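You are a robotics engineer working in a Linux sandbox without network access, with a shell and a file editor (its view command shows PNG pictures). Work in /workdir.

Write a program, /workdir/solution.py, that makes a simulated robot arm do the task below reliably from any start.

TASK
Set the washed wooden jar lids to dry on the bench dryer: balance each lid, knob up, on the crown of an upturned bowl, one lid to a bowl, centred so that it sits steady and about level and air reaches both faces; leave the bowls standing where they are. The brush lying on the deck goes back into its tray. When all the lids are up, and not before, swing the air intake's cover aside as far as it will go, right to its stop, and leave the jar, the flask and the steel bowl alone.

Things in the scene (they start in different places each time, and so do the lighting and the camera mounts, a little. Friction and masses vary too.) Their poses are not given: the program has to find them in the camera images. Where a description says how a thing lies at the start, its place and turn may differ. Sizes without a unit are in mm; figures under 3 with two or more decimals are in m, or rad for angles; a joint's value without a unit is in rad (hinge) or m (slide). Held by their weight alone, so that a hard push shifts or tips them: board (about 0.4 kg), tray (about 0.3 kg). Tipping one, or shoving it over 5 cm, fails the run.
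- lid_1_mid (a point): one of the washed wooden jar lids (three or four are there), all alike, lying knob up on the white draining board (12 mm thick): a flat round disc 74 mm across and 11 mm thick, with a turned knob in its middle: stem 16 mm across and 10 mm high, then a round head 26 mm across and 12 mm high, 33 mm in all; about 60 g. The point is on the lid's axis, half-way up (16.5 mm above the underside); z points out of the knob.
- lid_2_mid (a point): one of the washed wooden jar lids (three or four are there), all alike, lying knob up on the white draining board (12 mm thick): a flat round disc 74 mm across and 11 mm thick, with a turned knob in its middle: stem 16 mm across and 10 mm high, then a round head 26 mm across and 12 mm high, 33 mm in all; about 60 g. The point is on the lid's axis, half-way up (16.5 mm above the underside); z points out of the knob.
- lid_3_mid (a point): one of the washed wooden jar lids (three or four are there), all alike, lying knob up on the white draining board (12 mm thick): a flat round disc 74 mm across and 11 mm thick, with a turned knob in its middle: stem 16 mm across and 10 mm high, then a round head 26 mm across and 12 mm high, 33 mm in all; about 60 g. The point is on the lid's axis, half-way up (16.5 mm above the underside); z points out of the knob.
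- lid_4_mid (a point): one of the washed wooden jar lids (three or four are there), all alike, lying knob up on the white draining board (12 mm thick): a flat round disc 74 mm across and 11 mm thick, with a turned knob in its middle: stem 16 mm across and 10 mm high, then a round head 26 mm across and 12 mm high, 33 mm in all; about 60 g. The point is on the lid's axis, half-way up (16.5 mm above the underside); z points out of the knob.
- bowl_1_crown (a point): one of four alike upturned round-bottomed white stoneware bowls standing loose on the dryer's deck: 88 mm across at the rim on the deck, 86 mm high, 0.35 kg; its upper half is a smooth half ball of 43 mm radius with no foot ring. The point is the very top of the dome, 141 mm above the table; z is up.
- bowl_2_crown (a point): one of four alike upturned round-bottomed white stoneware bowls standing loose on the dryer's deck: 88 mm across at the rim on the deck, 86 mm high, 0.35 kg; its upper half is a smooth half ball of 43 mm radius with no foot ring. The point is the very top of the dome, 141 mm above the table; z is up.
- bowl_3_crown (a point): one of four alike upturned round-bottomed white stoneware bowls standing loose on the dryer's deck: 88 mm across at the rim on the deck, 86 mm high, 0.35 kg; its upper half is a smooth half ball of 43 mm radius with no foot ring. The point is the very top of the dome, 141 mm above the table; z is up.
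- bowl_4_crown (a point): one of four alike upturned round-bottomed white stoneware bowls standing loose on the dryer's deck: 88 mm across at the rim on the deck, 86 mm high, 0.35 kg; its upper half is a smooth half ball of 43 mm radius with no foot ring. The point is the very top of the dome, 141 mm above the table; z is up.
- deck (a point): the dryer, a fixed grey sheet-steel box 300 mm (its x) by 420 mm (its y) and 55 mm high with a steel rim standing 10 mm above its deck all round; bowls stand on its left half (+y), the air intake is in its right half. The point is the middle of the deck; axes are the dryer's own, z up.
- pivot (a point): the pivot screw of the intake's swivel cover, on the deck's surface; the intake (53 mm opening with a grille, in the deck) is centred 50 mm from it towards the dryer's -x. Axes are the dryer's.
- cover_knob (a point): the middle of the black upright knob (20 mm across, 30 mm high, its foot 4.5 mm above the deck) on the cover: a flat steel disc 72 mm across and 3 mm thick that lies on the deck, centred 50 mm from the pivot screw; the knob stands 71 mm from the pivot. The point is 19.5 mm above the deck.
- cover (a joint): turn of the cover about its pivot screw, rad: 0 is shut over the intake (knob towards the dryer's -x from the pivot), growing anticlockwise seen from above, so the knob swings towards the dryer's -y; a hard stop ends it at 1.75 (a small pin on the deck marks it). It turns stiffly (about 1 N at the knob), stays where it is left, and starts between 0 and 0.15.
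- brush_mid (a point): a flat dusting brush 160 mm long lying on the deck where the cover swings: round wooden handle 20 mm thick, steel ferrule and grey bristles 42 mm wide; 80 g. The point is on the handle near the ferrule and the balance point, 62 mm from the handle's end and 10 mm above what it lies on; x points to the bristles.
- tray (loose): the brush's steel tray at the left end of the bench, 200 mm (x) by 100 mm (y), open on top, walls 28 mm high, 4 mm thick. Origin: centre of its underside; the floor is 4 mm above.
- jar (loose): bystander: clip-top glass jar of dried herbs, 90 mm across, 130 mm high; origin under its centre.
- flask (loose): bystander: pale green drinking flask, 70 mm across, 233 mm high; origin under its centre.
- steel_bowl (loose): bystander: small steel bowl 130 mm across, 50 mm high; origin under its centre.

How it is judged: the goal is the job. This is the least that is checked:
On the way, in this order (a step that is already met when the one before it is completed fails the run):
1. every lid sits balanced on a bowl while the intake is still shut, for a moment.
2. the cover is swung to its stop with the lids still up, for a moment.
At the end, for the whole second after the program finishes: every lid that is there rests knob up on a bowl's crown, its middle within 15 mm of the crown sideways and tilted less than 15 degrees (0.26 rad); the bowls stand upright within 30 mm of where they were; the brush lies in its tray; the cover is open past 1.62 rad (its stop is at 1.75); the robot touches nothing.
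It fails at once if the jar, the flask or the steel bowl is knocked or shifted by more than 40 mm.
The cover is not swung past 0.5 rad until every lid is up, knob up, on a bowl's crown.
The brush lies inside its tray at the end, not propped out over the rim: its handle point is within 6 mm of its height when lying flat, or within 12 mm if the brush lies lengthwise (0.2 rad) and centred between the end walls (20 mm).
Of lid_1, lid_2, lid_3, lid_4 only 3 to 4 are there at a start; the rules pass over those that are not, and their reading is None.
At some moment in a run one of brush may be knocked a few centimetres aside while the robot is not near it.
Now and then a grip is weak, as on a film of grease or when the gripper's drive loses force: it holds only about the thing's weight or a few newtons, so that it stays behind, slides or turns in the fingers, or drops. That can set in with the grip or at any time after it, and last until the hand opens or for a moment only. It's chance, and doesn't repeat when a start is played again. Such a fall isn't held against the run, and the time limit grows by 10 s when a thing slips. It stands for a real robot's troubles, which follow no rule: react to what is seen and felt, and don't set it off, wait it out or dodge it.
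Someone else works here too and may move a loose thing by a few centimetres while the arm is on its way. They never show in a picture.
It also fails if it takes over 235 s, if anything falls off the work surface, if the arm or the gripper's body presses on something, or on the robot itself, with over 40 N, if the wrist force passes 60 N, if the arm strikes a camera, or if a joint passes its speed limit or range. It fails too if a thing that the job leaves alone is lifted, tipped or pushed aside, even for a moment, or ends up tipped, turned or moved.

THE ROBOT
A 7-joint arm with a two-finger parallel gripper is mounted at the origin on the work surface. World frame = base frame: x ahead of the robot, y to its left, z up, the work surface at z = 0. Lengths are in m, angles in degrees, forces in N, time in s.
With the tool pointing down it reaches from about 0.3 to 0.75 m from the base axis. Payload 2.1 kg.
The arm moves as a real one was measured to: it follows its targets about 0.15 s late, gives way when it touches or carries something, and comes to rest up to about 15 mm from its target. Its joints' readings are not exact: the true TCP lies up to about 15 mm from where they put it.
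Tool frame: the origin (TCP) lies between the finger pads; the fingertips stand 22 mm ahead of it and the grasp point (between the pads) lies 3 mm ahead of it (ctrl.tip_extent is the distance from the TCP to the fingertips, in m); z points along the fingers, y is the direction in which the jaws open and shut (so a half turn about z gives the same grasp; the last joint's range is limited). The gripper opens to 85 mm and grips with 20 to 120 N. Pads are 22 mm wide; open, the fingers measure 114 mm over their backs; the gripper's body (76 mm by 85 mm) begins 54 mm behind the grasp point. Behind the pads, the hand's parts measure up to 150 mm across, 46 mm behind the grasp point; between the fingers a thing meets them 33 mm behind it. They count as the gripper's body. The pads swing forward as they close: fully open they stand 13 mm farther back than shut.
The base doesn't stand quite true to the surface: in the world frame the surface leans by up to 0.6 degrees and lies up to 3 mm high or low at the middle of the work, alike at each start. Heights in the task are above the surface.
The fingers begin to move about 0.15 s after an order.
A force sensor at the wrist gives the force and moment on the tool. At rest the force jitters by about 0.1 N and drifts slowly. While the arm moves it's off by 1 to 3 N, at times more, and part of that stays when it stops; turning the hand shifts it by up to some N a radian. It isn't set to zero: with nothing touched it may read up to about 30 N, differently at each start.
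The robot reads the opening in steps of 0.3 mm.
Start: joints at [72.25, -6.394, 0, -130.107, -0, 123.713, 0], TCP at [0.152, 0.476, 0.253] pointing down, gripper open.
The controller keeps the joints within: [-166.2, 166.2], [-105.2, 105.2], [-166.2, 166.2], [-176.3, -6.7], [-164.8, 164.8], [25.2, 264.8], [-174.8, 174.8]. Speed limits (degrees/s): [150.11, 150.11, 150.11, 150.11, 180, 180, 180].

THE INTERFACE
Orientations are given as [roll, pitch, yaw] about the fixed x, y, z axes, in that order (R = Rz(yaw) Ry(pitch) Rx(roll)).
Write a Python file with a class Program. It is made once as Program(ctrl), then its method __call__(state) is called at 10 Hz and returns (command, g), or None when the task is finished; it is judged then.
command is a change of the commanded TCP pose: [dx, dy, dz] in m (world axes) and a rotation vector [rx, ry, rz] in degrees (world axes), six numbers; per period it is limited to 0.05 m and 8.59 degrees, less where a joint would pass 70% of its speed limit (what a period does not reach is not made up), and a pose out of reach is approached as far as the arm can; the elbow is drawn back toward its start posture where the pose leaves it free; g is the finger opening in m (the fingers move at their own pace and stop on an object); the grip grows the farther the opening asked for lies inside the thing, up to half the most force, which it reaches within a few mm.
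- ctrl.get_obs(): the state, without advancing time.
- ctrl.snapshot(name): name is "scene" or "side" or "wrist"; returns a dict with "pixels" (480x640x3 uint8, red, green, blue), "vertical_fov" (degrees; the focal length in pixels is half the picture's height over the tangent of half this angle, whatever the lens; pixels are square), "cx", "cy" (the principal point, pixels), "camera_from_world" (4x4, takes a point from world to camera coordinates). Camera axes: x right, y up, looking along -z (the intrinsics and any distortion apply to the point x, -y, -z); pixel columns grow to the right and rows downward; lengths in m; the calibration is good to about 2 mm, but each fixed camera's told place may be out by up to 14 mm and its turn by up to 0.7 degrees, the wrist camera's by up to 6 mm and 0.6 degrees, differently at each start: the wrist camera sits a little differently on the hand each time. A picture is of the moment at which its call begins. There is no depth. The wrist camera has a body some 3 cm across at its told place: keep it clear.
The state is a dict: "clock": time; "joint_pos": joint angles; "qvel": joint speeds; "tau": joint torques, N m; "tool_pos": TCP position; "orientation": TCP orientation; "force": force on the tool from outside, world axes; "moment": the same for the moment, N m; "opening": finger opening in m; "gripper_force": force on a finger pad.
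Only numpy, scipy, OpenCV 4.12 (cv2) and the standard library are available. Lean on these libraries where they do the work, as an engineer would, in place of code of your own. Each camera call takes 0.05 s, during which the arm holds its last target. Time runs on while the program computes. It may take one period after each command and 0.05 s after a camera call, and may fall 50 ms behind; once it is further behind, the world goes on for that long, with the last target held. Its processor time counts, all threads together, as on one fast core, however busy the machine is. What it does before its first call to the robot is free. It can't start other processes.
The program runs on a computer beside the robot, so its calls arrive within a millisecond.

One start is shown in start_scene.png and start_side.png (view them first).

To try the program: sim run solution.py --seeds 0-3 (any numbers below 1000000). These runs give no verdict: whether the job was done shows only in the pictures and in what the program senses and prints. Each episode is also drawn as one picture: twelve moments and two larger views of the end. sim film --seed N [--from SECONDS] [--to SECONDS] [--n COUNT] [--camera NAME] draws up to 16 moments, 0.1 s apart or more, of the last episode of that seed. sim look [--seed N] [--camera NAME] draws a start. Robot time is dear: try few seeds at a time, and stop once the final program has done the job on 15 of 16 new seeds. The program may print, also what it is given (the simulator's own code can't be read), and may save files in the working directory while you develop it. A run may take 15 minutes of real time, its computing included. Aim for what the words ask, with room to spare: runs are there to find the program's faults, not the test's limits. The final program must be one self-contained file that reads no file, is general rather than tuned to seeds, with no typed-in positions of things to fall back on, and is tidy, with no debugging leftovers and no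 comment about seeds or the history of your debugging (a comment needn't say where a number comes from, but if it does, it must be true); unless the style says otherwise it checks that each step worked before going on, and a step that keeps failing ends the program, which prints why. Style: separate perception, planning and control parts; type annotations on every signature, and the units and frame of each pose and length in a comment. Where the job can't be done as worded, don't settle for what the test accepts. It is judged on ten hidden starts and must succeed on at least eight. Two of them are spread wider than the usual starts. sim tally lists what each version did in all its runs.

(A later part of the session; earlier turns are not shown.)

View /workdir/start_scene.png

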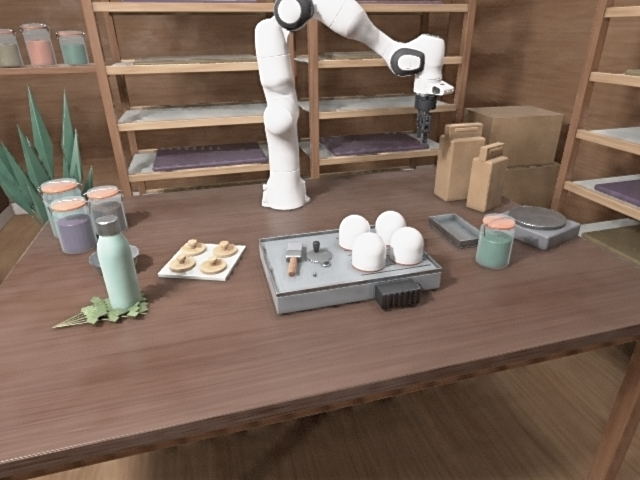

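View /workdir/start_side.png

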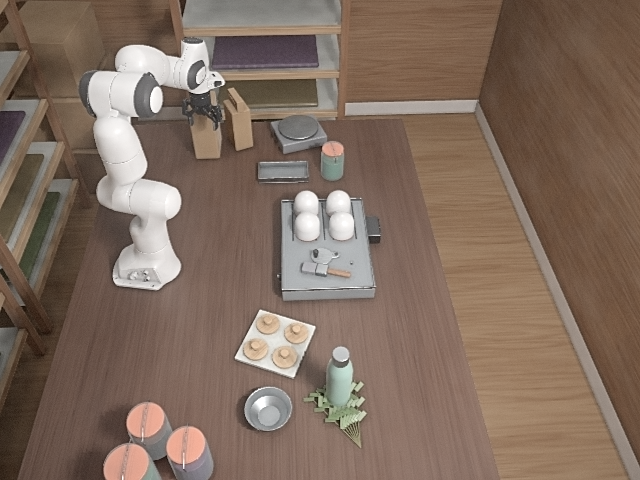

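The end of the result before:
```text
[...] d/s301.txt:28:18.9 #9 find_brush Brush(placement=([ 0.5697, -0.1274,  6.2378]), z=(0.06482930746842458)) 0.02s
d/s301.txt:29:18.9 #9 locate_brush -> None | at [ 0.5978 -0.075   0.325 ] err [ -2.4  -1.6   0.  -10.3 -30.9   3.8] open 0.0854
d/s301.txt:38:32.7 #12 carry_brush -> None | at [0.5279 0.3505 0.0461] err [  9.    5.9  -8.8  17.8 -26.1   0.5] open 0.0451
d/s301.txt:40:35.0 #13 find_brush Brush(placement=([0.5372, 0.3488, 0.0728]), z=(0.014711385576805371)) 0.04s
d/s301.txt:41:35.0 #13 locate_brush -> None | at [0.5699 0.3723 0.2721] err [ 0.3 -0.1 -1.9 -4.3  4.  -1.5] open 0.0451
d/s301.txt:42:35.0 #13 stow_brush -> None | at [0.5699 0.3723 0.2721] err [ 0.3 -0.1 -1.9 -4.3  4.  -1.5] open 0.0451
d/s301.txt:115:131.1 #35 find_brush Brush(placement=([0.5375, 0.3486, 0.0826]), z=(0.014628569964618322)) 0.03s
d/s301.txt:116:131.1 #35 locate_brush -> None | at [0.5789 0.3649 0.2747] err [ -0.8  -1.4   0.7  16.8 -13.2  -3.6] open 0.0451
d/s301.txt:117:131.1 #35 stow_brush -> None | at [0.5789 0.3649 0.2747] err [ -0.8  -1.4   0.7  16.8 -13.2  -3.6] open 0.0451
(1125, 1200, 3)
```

```bash
cd /workdir && sim run solution.py --seeds 304-307
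```

```text
seed 304: ran (108.98 s, 1.93 s of it while the program computed)
  peaks (forces smoothed over 0.04 s; joint_speed as a share of its limit): {'wrist_N': 11.83, 'joint_speed': 0.51}
  printed:
    Done: 3 lids are up, the brush is in its tray, the cover is at its stop.
seed 305: ran (152.9 s, 3.2 s of it while the program computed)
  peaks (forces smoothed over 0.04 s; joint_speed as a share of its limit): {'wrist_N': 13.38, 'joint_speed': 0.48}; upsets: ['brush knocked at 13.2 s', 'tray was moved 32 mm at 26.3 s']
  printed:
    Done: 3 lids are up, the brush is in its tray, the cover is at its stop.
seed 306: ran (117.08 s, 1.83 s of it while the program computed)
  peaks (forces smoothed over 0.04 s; joint_speed as a share of its limit): {'wrist_N': 11.55, 'joint_speed': 0.54}; upsets: ['tray was moved 31 mm at 26.0 s']
  printed:
    Done: 3 lids are up, the brush is in its tray, the cover is at its stop.
seed 307: ran (117.99 s, 1.84 s of it while the program computed)
  peaks (forces smoothed over 0.04 s; joint_speed as a share of its limit): {'wrist_N': 11.45, 'joint_speed': 0.52}
  printed:
    Done: 3 lids are up, the brush is in its tray, the cover is at its stop.
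seed 304 drawn, picture: /workdir/pics/film_43_304.png
seed 305 drawn, picture: /workdir/pics/film_43_305.png
seed 306 drawn, picture: /workdir/pics/film_43_306.png
seed 307 drawn, picture: /workdir/pics/film_43_307.png
4 run
```

View /workdir/pics/film_43_305.png

```bash
cd /workdir && cat > ends.py <<'E'
import cv2,sys,glob,os,numpy as np
ims=[]
for s in sys.argv[1:]:
    f=max(glob.glob(f'pics/film_*_{s}.png'),key=os.path.getmtime); i=cv2.imread(f)[675:].copy()
    cv2.putText(i,s,(520,40),0,1,(0,255,255),2); ims.append(cv2.resize(i,None,fx=.8,fy=.8,interpolation=cv2.INTER_AREA))
if len(ims)%2: ims.append(ims[0]*0)
cv2.imwrite('ends.png',np.vstack([np.hstack(ims[k:k+2]) for k in range(0,len(ims),2)]))
E
python3 ends.py 300 301 302 304 306 307
```

View /workdir/ends.png

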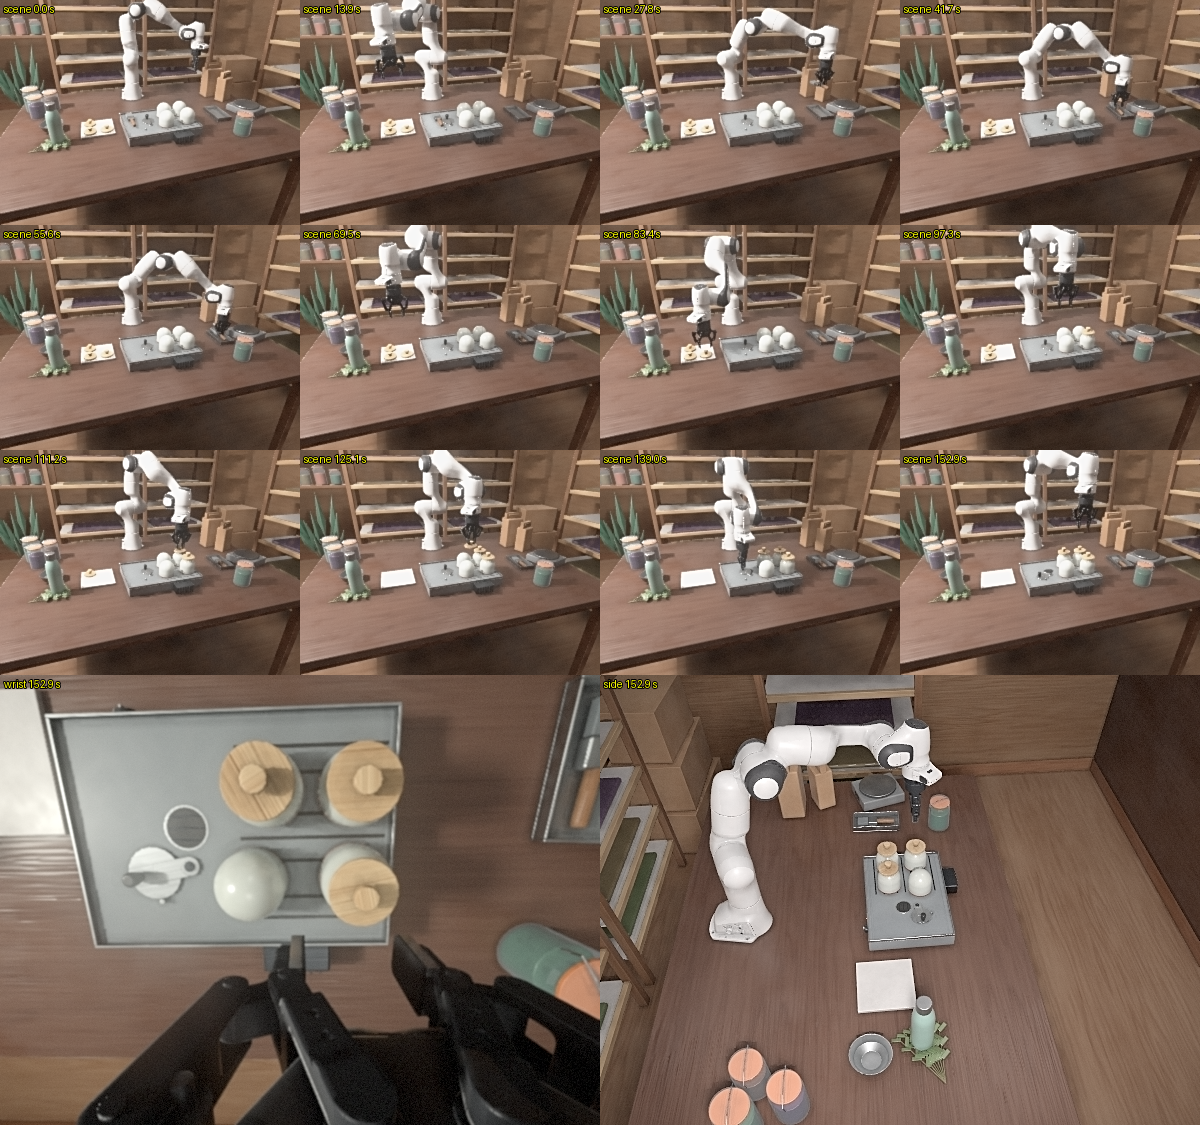

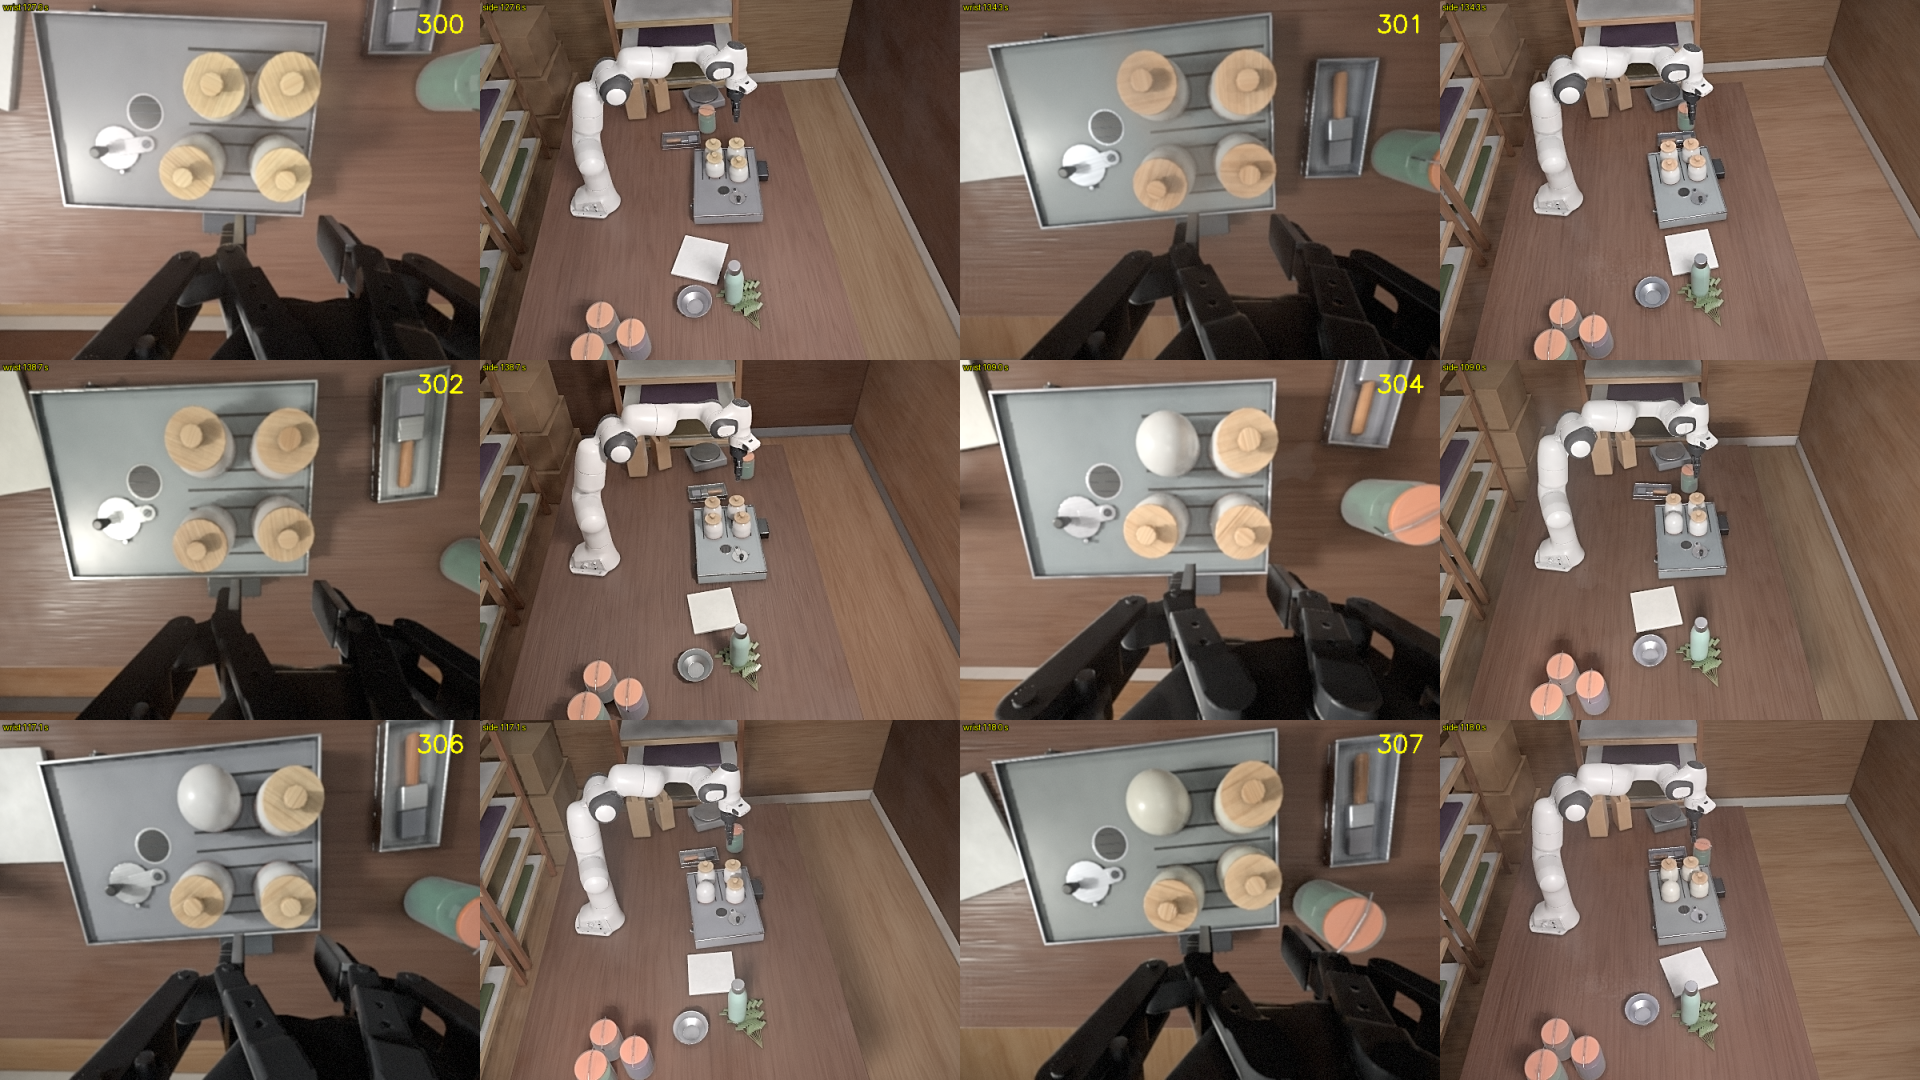

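```bash
cd /workdir && sim film --seed 305 --from 26 --to 68 --n 16 --camera wrist
```

```text
picture: /workdir/pics/part_0_305.png
```

View /workdir/pics/part_0_305.png

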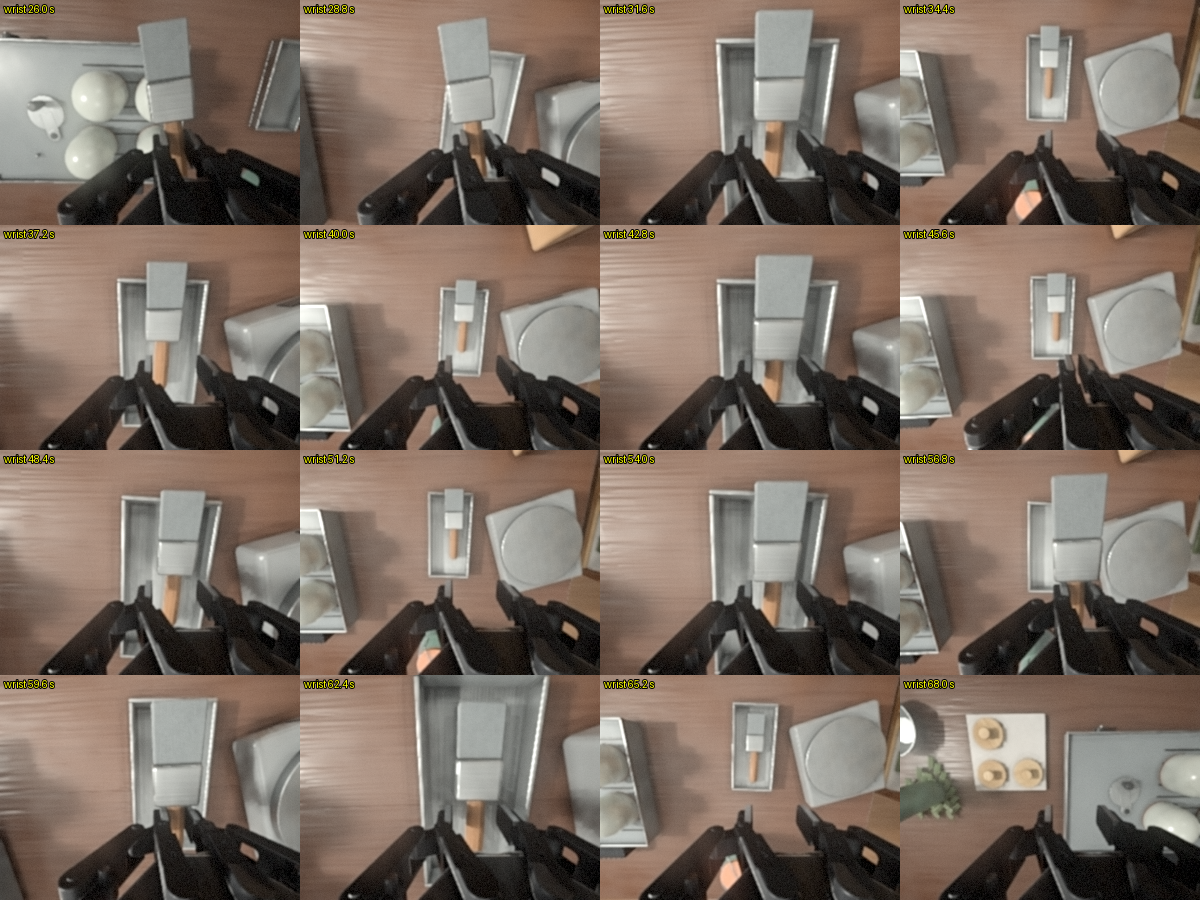

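```bash
cd /workdir && sim run solution.py --seeds 308-311 && python3 ends.py 308 309 310 311
```

View /workdir/ends.png

```text
seed 308: ran (147.87 s, 2.77 s of it while the program computed)
  peaks (forces smoothed over 0.04 s; joint_speed as a share of its limit): {'wrist_N': 6.79, 'joint_speed': 0.52}; upsets: ['brush knocked at 11.9 s', 'tray was moved 21 mm at 35.1 s']
  printed:
    Done: 4 lids are up, the brush is in its tray, the cover is at its stop.
seed 309: ran (120.28 s, 1.98 s of it while the program computed)
  peaks (forces smoothed over 0.04 s; joint_speed as a share of its limit): {'wrist_N': 12.22, 'joint_speed': 0.51}; upsets: ['brush knocked at 14.8 s']
  printed:
    Done: 3 lids are up, the brush is in its tray, the cover is at its stop.
seed 310: ran (151.32 s, 3.67 s of it while the program computed)
  peaks (forces smoothed over 0.04 s; joint_speed as a share of its limit): {'wrist_N': 10.57, 'joint_speed': 0.53}
  printed:
    Done: 4 lids are up, the brush is in its tray, the cover is at its stop.
seed 311: ran (124.65 s, 1.7 s of it while the program computed)
  peaks (forces smoothed over 0.04 s; joint_speed as a share of its limit): {'wrist_N': 10.85, 'joint_speed': 0.55}; upsets: ['brush knocked at 39.7 s']
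  printed:
    Done: 4 lids are up, the brush is in its tray, the cover is at its stop.
seed 308 drawn, picture: /workdir/pics/film_47_308.png
seed 309 drawn, picture: /workdir/pics/film_47_309.png
seed 310 drawn, picture: /workdir/pics/film_47_310.png
seed 311 drawn, picture: /workdir/pics/film_47_311.png
4 run
```

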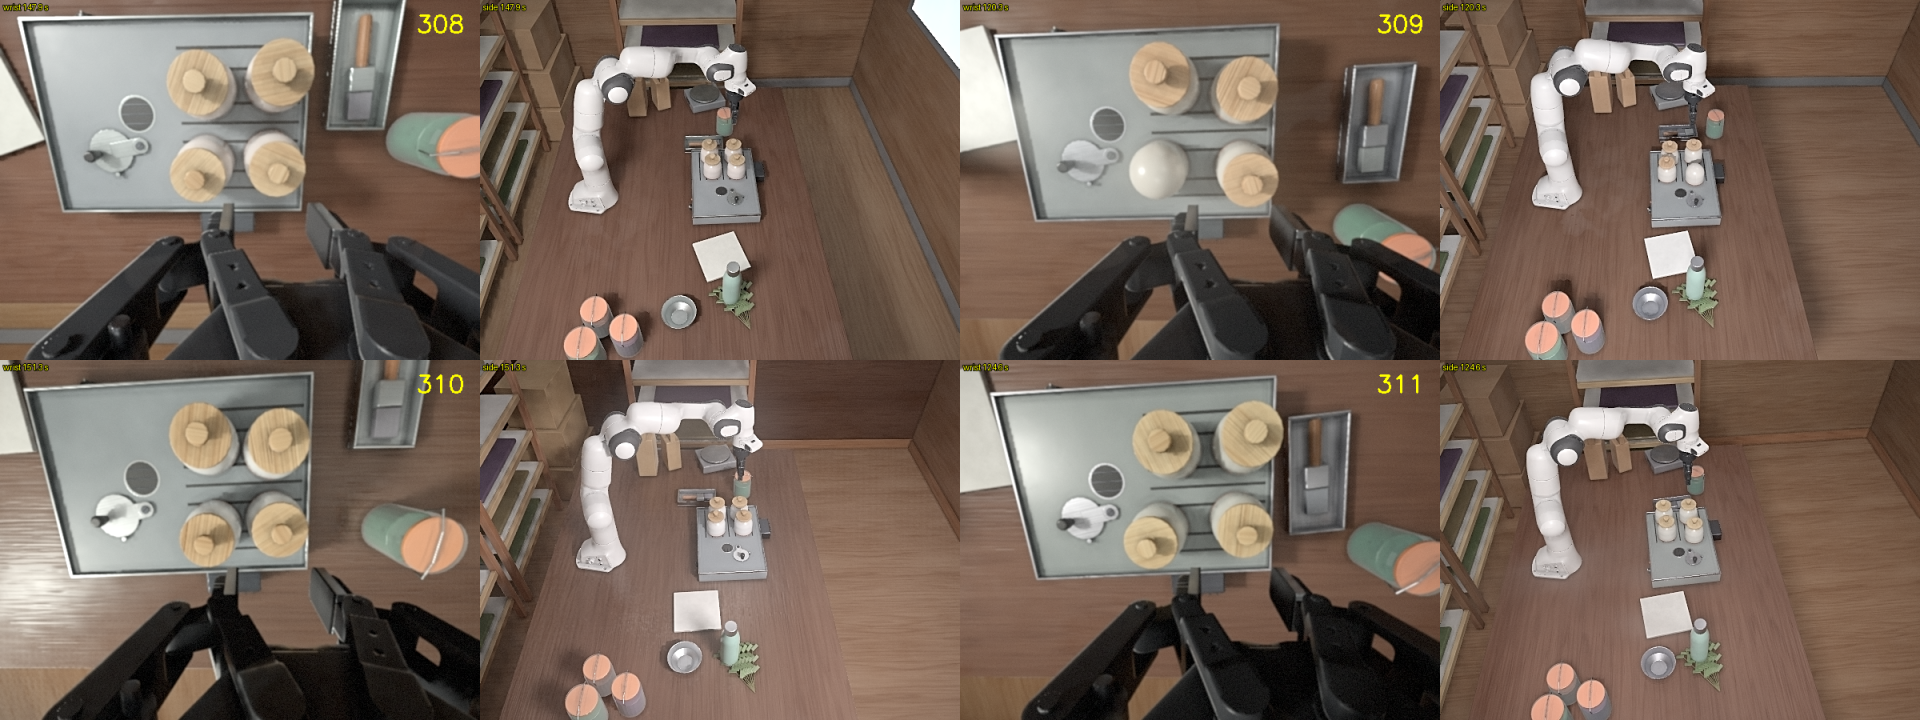

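```bash
cd /workdir && sim run solution.py --seeds 312-315 && python3 ends.py 312 313 314 315; sim film --seed 308 --from 19 --to 42 --n 16 --camera wrist
```

View /workdir/ends.png

View /workdir/pics/film_47_310.png

```text
seed 312: ran (144.82 s, 1.68 s of it while the program computed)
  peaks (forces smoothed over 0.04 s; joint_speed as a share of its limit): {'wrist_N': 10.97, 'joint_speed': 0.52}; upsets: ['brush knocked at 9.7 s', 'tray was moved 31 mm at 35.0 s']
  printed:
    Done: 4 lids are up, the brush is in its tray, the cover is at its stop.
seed 313: ran (109.74 s, 1.69 s of it while the program computed)
  peaks (forces smoothed over 0.04 s; joint_speed as a share of its limit): {'wrist_N': 12.23, 'joint_speed': 0.55}; upsets: ['tray was moved 16 mm at 26.1 s', 'brush knocked at 33.9 s']
  printed:
    Done: 3 lids are up, the brush is in its tray, the cover is at its stop.
seed 314: ran (127.71 s, 1.76 s of it while the program computed)
  peaks (forces smoothed over 0.04 s; joint_speed as a share of its limit): {'wrist_N': 10.56, 'joint_speed': 0.49}; upsets: ['tray was moved 18 mm at 26.7 s', 'brush knocked at 34.2 s']
  printed:
    Done: 4 lids are up, the brush is in its tray, the cover is at its stop.
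seed 315: ran (126.67 s, 1.62 s of it while the program computed)
  peaks (forces smoothed over 0.04 s; joint_speed as a share of its limit): {'wrist_N': 12.99, 'joint_speed': 0.52}; upsets: ['brush knocked at 8.4 s']
  printed:
    Done: 3 lids are up, the brush is in its tray, the cover is at its stop.
seed 312 drawn, picture: /workdir/pics/film_51_312.png
seed 313 drawn, picture: /workdir/pics/film_51_313.png
seed 314 drawn, picture: /workdir/pics/film_51_314.png
seed 315 drawn, picture: /workdir/pics/film_51_315.png
4 run
picture: /workdir/pics/part_1_308.png
```

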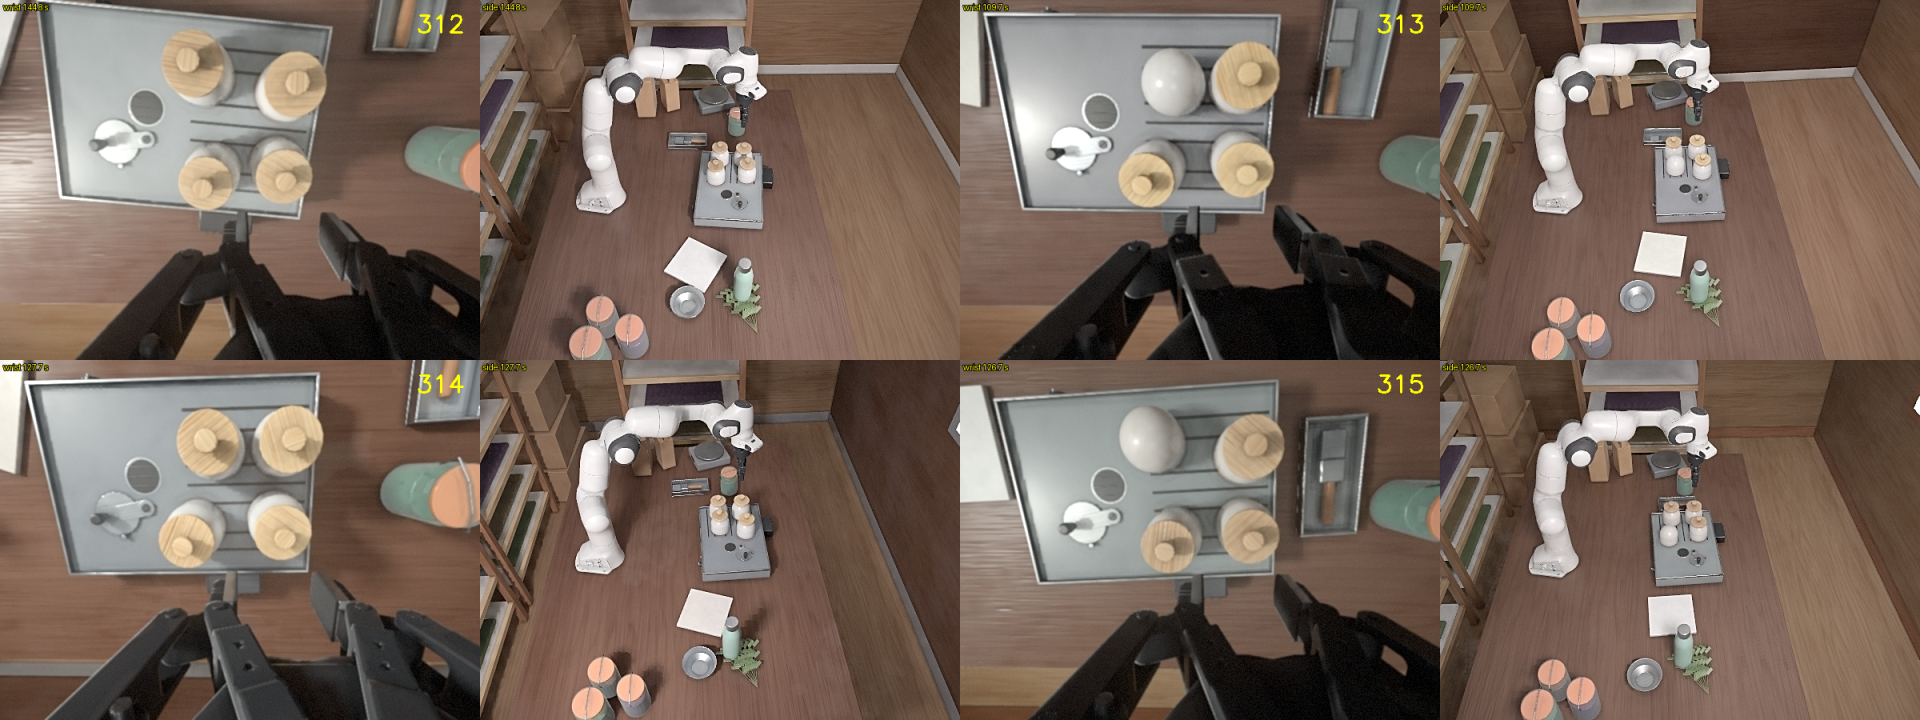

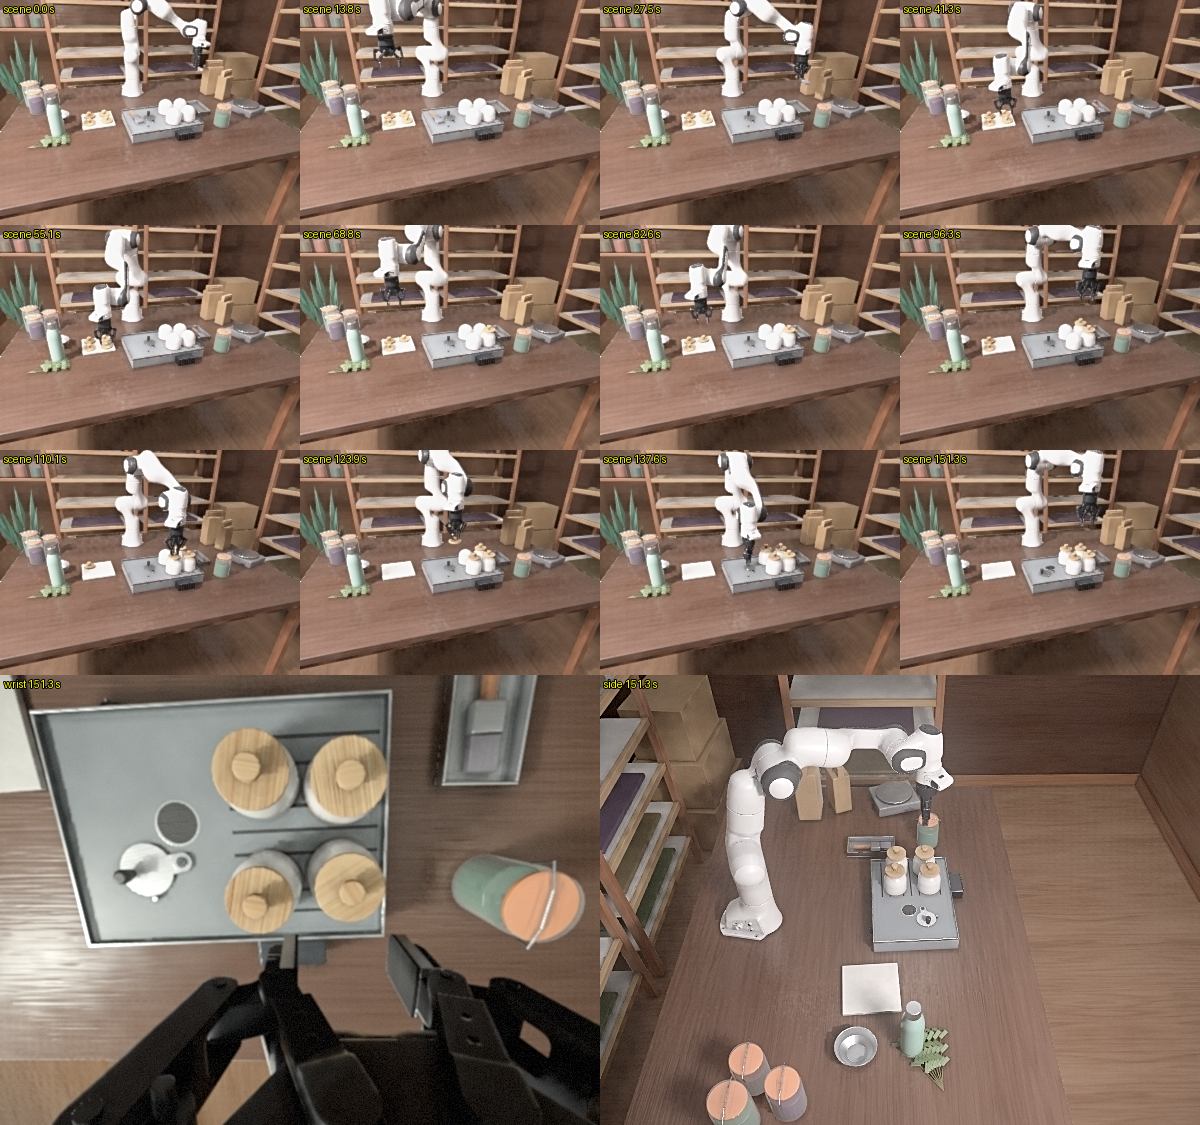

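```bash
cd /workdir && sim film --seed 310 --from 41.5 --to 45.5 --n 8 --camera wrist; sim film --seed 310 --from 70.5 --to 75.5 --n 8 --camera wrist; sim film --seed 312 --from 21 --to 29 --n 8 --camera wrist; sim film --seed 315 --from 21 --to 36 --n 8 --camera wrist
python3 -c "
import cv2,glob,os,numpy as np
f=sorted(glob.glob('pics/part_*'),key=os.path.getmtime)[-5:];print(f)
cv2.imwrite('m.png',cv2.resize(np.vstack([cv2.imread(x)[:450] for x in f]),None,fx=.85,fy=.85))"; sim tally; cmp solution.py v3.py
```

View /workdir/m.png

```text
picture: /workdir/pics/part_2_310.png
picture: /workdir/pics/part_3_310.png
picture: /workdir/pics/part_4_312.png
picture: /workdir/pics/part_5_315.png
['pics/part_1_308.png', 'pics/part_2_310.png', 'pics/part_3_310.png', 'pics/part_4_312.png', 'pics/part_5_315.png']
versions 1-1: 1 runs
version 2, p1.py: 1 runs, on seeds 1; peak wrist force 3 N, highest fall 0 mm, largest shift of a thing to be left alone 0 mm
version 3, dev.py: 1 runs, on seeds 1; peak wrist force 46 N, highest fall 70 mm, largest shift of a thing to be left alone 0 mm
version 4, dev.py: 4 runs, on seeds 2-5; peak wrist force 9 N, highest fall 0 mm, largest shift of a thing to be left alone 0 mm
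version 5, dev.py: 3 runs, on seeds 6-8; peak wrist force 4 N, highest fall 110 mm, largest shift of a thing to be left alone 1 mm
version 6, dev.py: 3 runs, on seeds 6-8; peak wrist force 4 N, highest fall 110 mm, largest shift of a thing to be left alone 1 mm
version 7, dev.py: 2 runs, on seeds 7-8; peak wrist force 13 N, highest fall 111 mm, largest shift of a thing to be left alone 1 mm
version 8, dev.py: 2 runs, on seeds 6-7; peak wrist force 6 N, highest fall 110 mm, largest shift of a thing to be left alone 0 mm
version 9, dev.py: 4 runs, on seeds 100-103; peak wrist force 12 N, highest fall 0 mm, largest shift of a thing to be left alone 0 mm
version 10, dev.py: 4 runs, on seeds 100-101,104-105; peak wrist force 24 N, highest fall 0 mm, largest shift of a thing to be left alone 0 mm
version 11, dev.py: 10 runs, on seeds 104,200-208; peak wrist force 12 N, highest fall 7 mm, largest shift of a thing to be left alone 0 mm
version 12, dev.py: 4 runs, on seeds 300-303; peak wrist force 13 N, highest fall 0 mm, largest shift of a thing to be left alone 0 mm
version 13, solution.py as it stands: 12 runs, on seeds 304-315; peak wrist force 13 N, highest fall 93 mm, largest shift of a thing to be left alone 0 mm
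```

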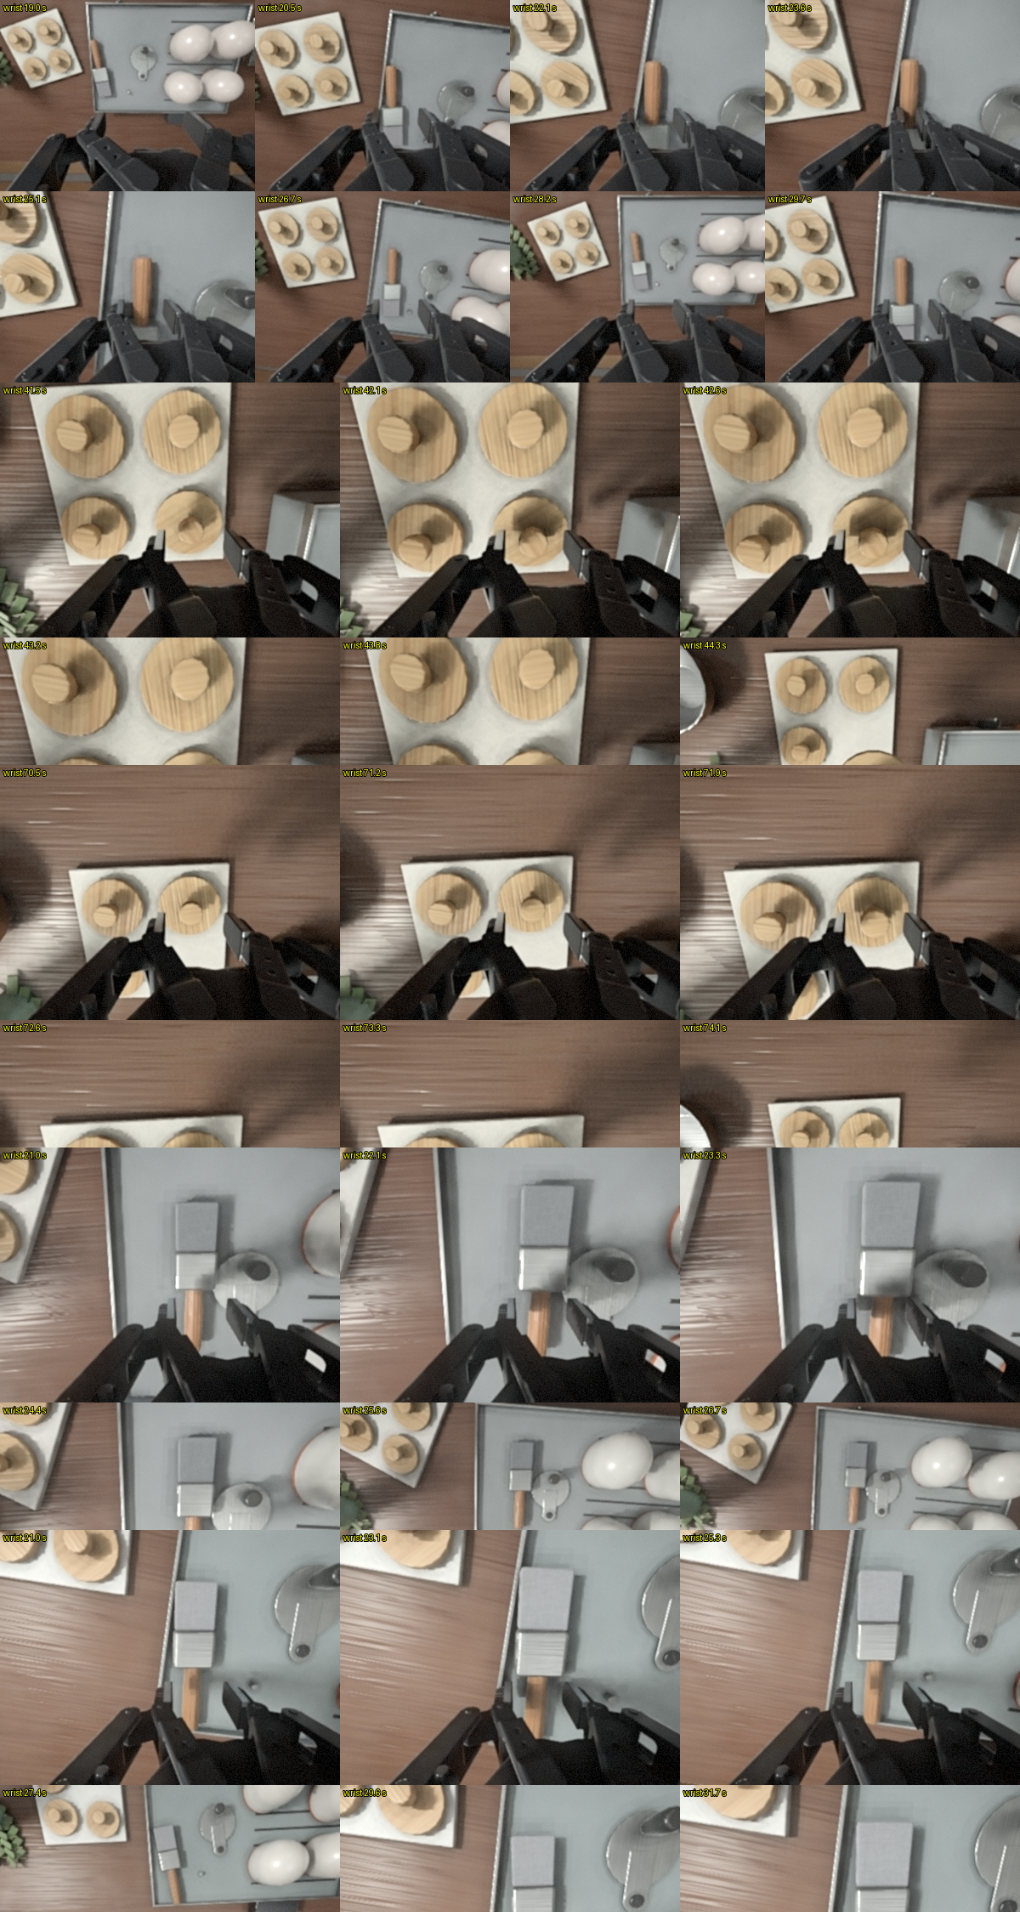

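```bash
cd /workdir && sim film --seed 310 --from 44.0 --to 45.5 --n 16 --camera wrist | tee o; cp $(awk '{print $2}' o) m.png
```

View /workdir/m.png

```text
picture: /workdir/pics/part_6_310.png
```

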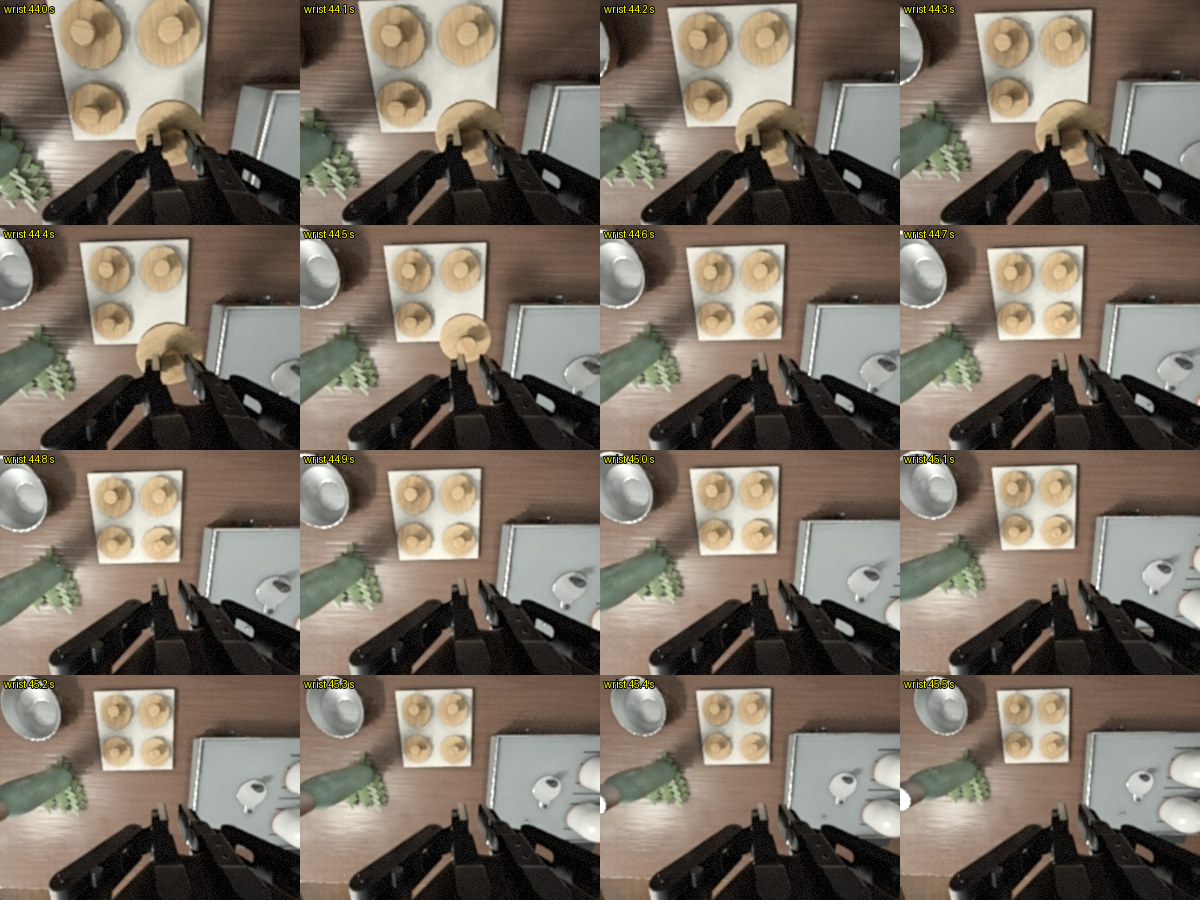

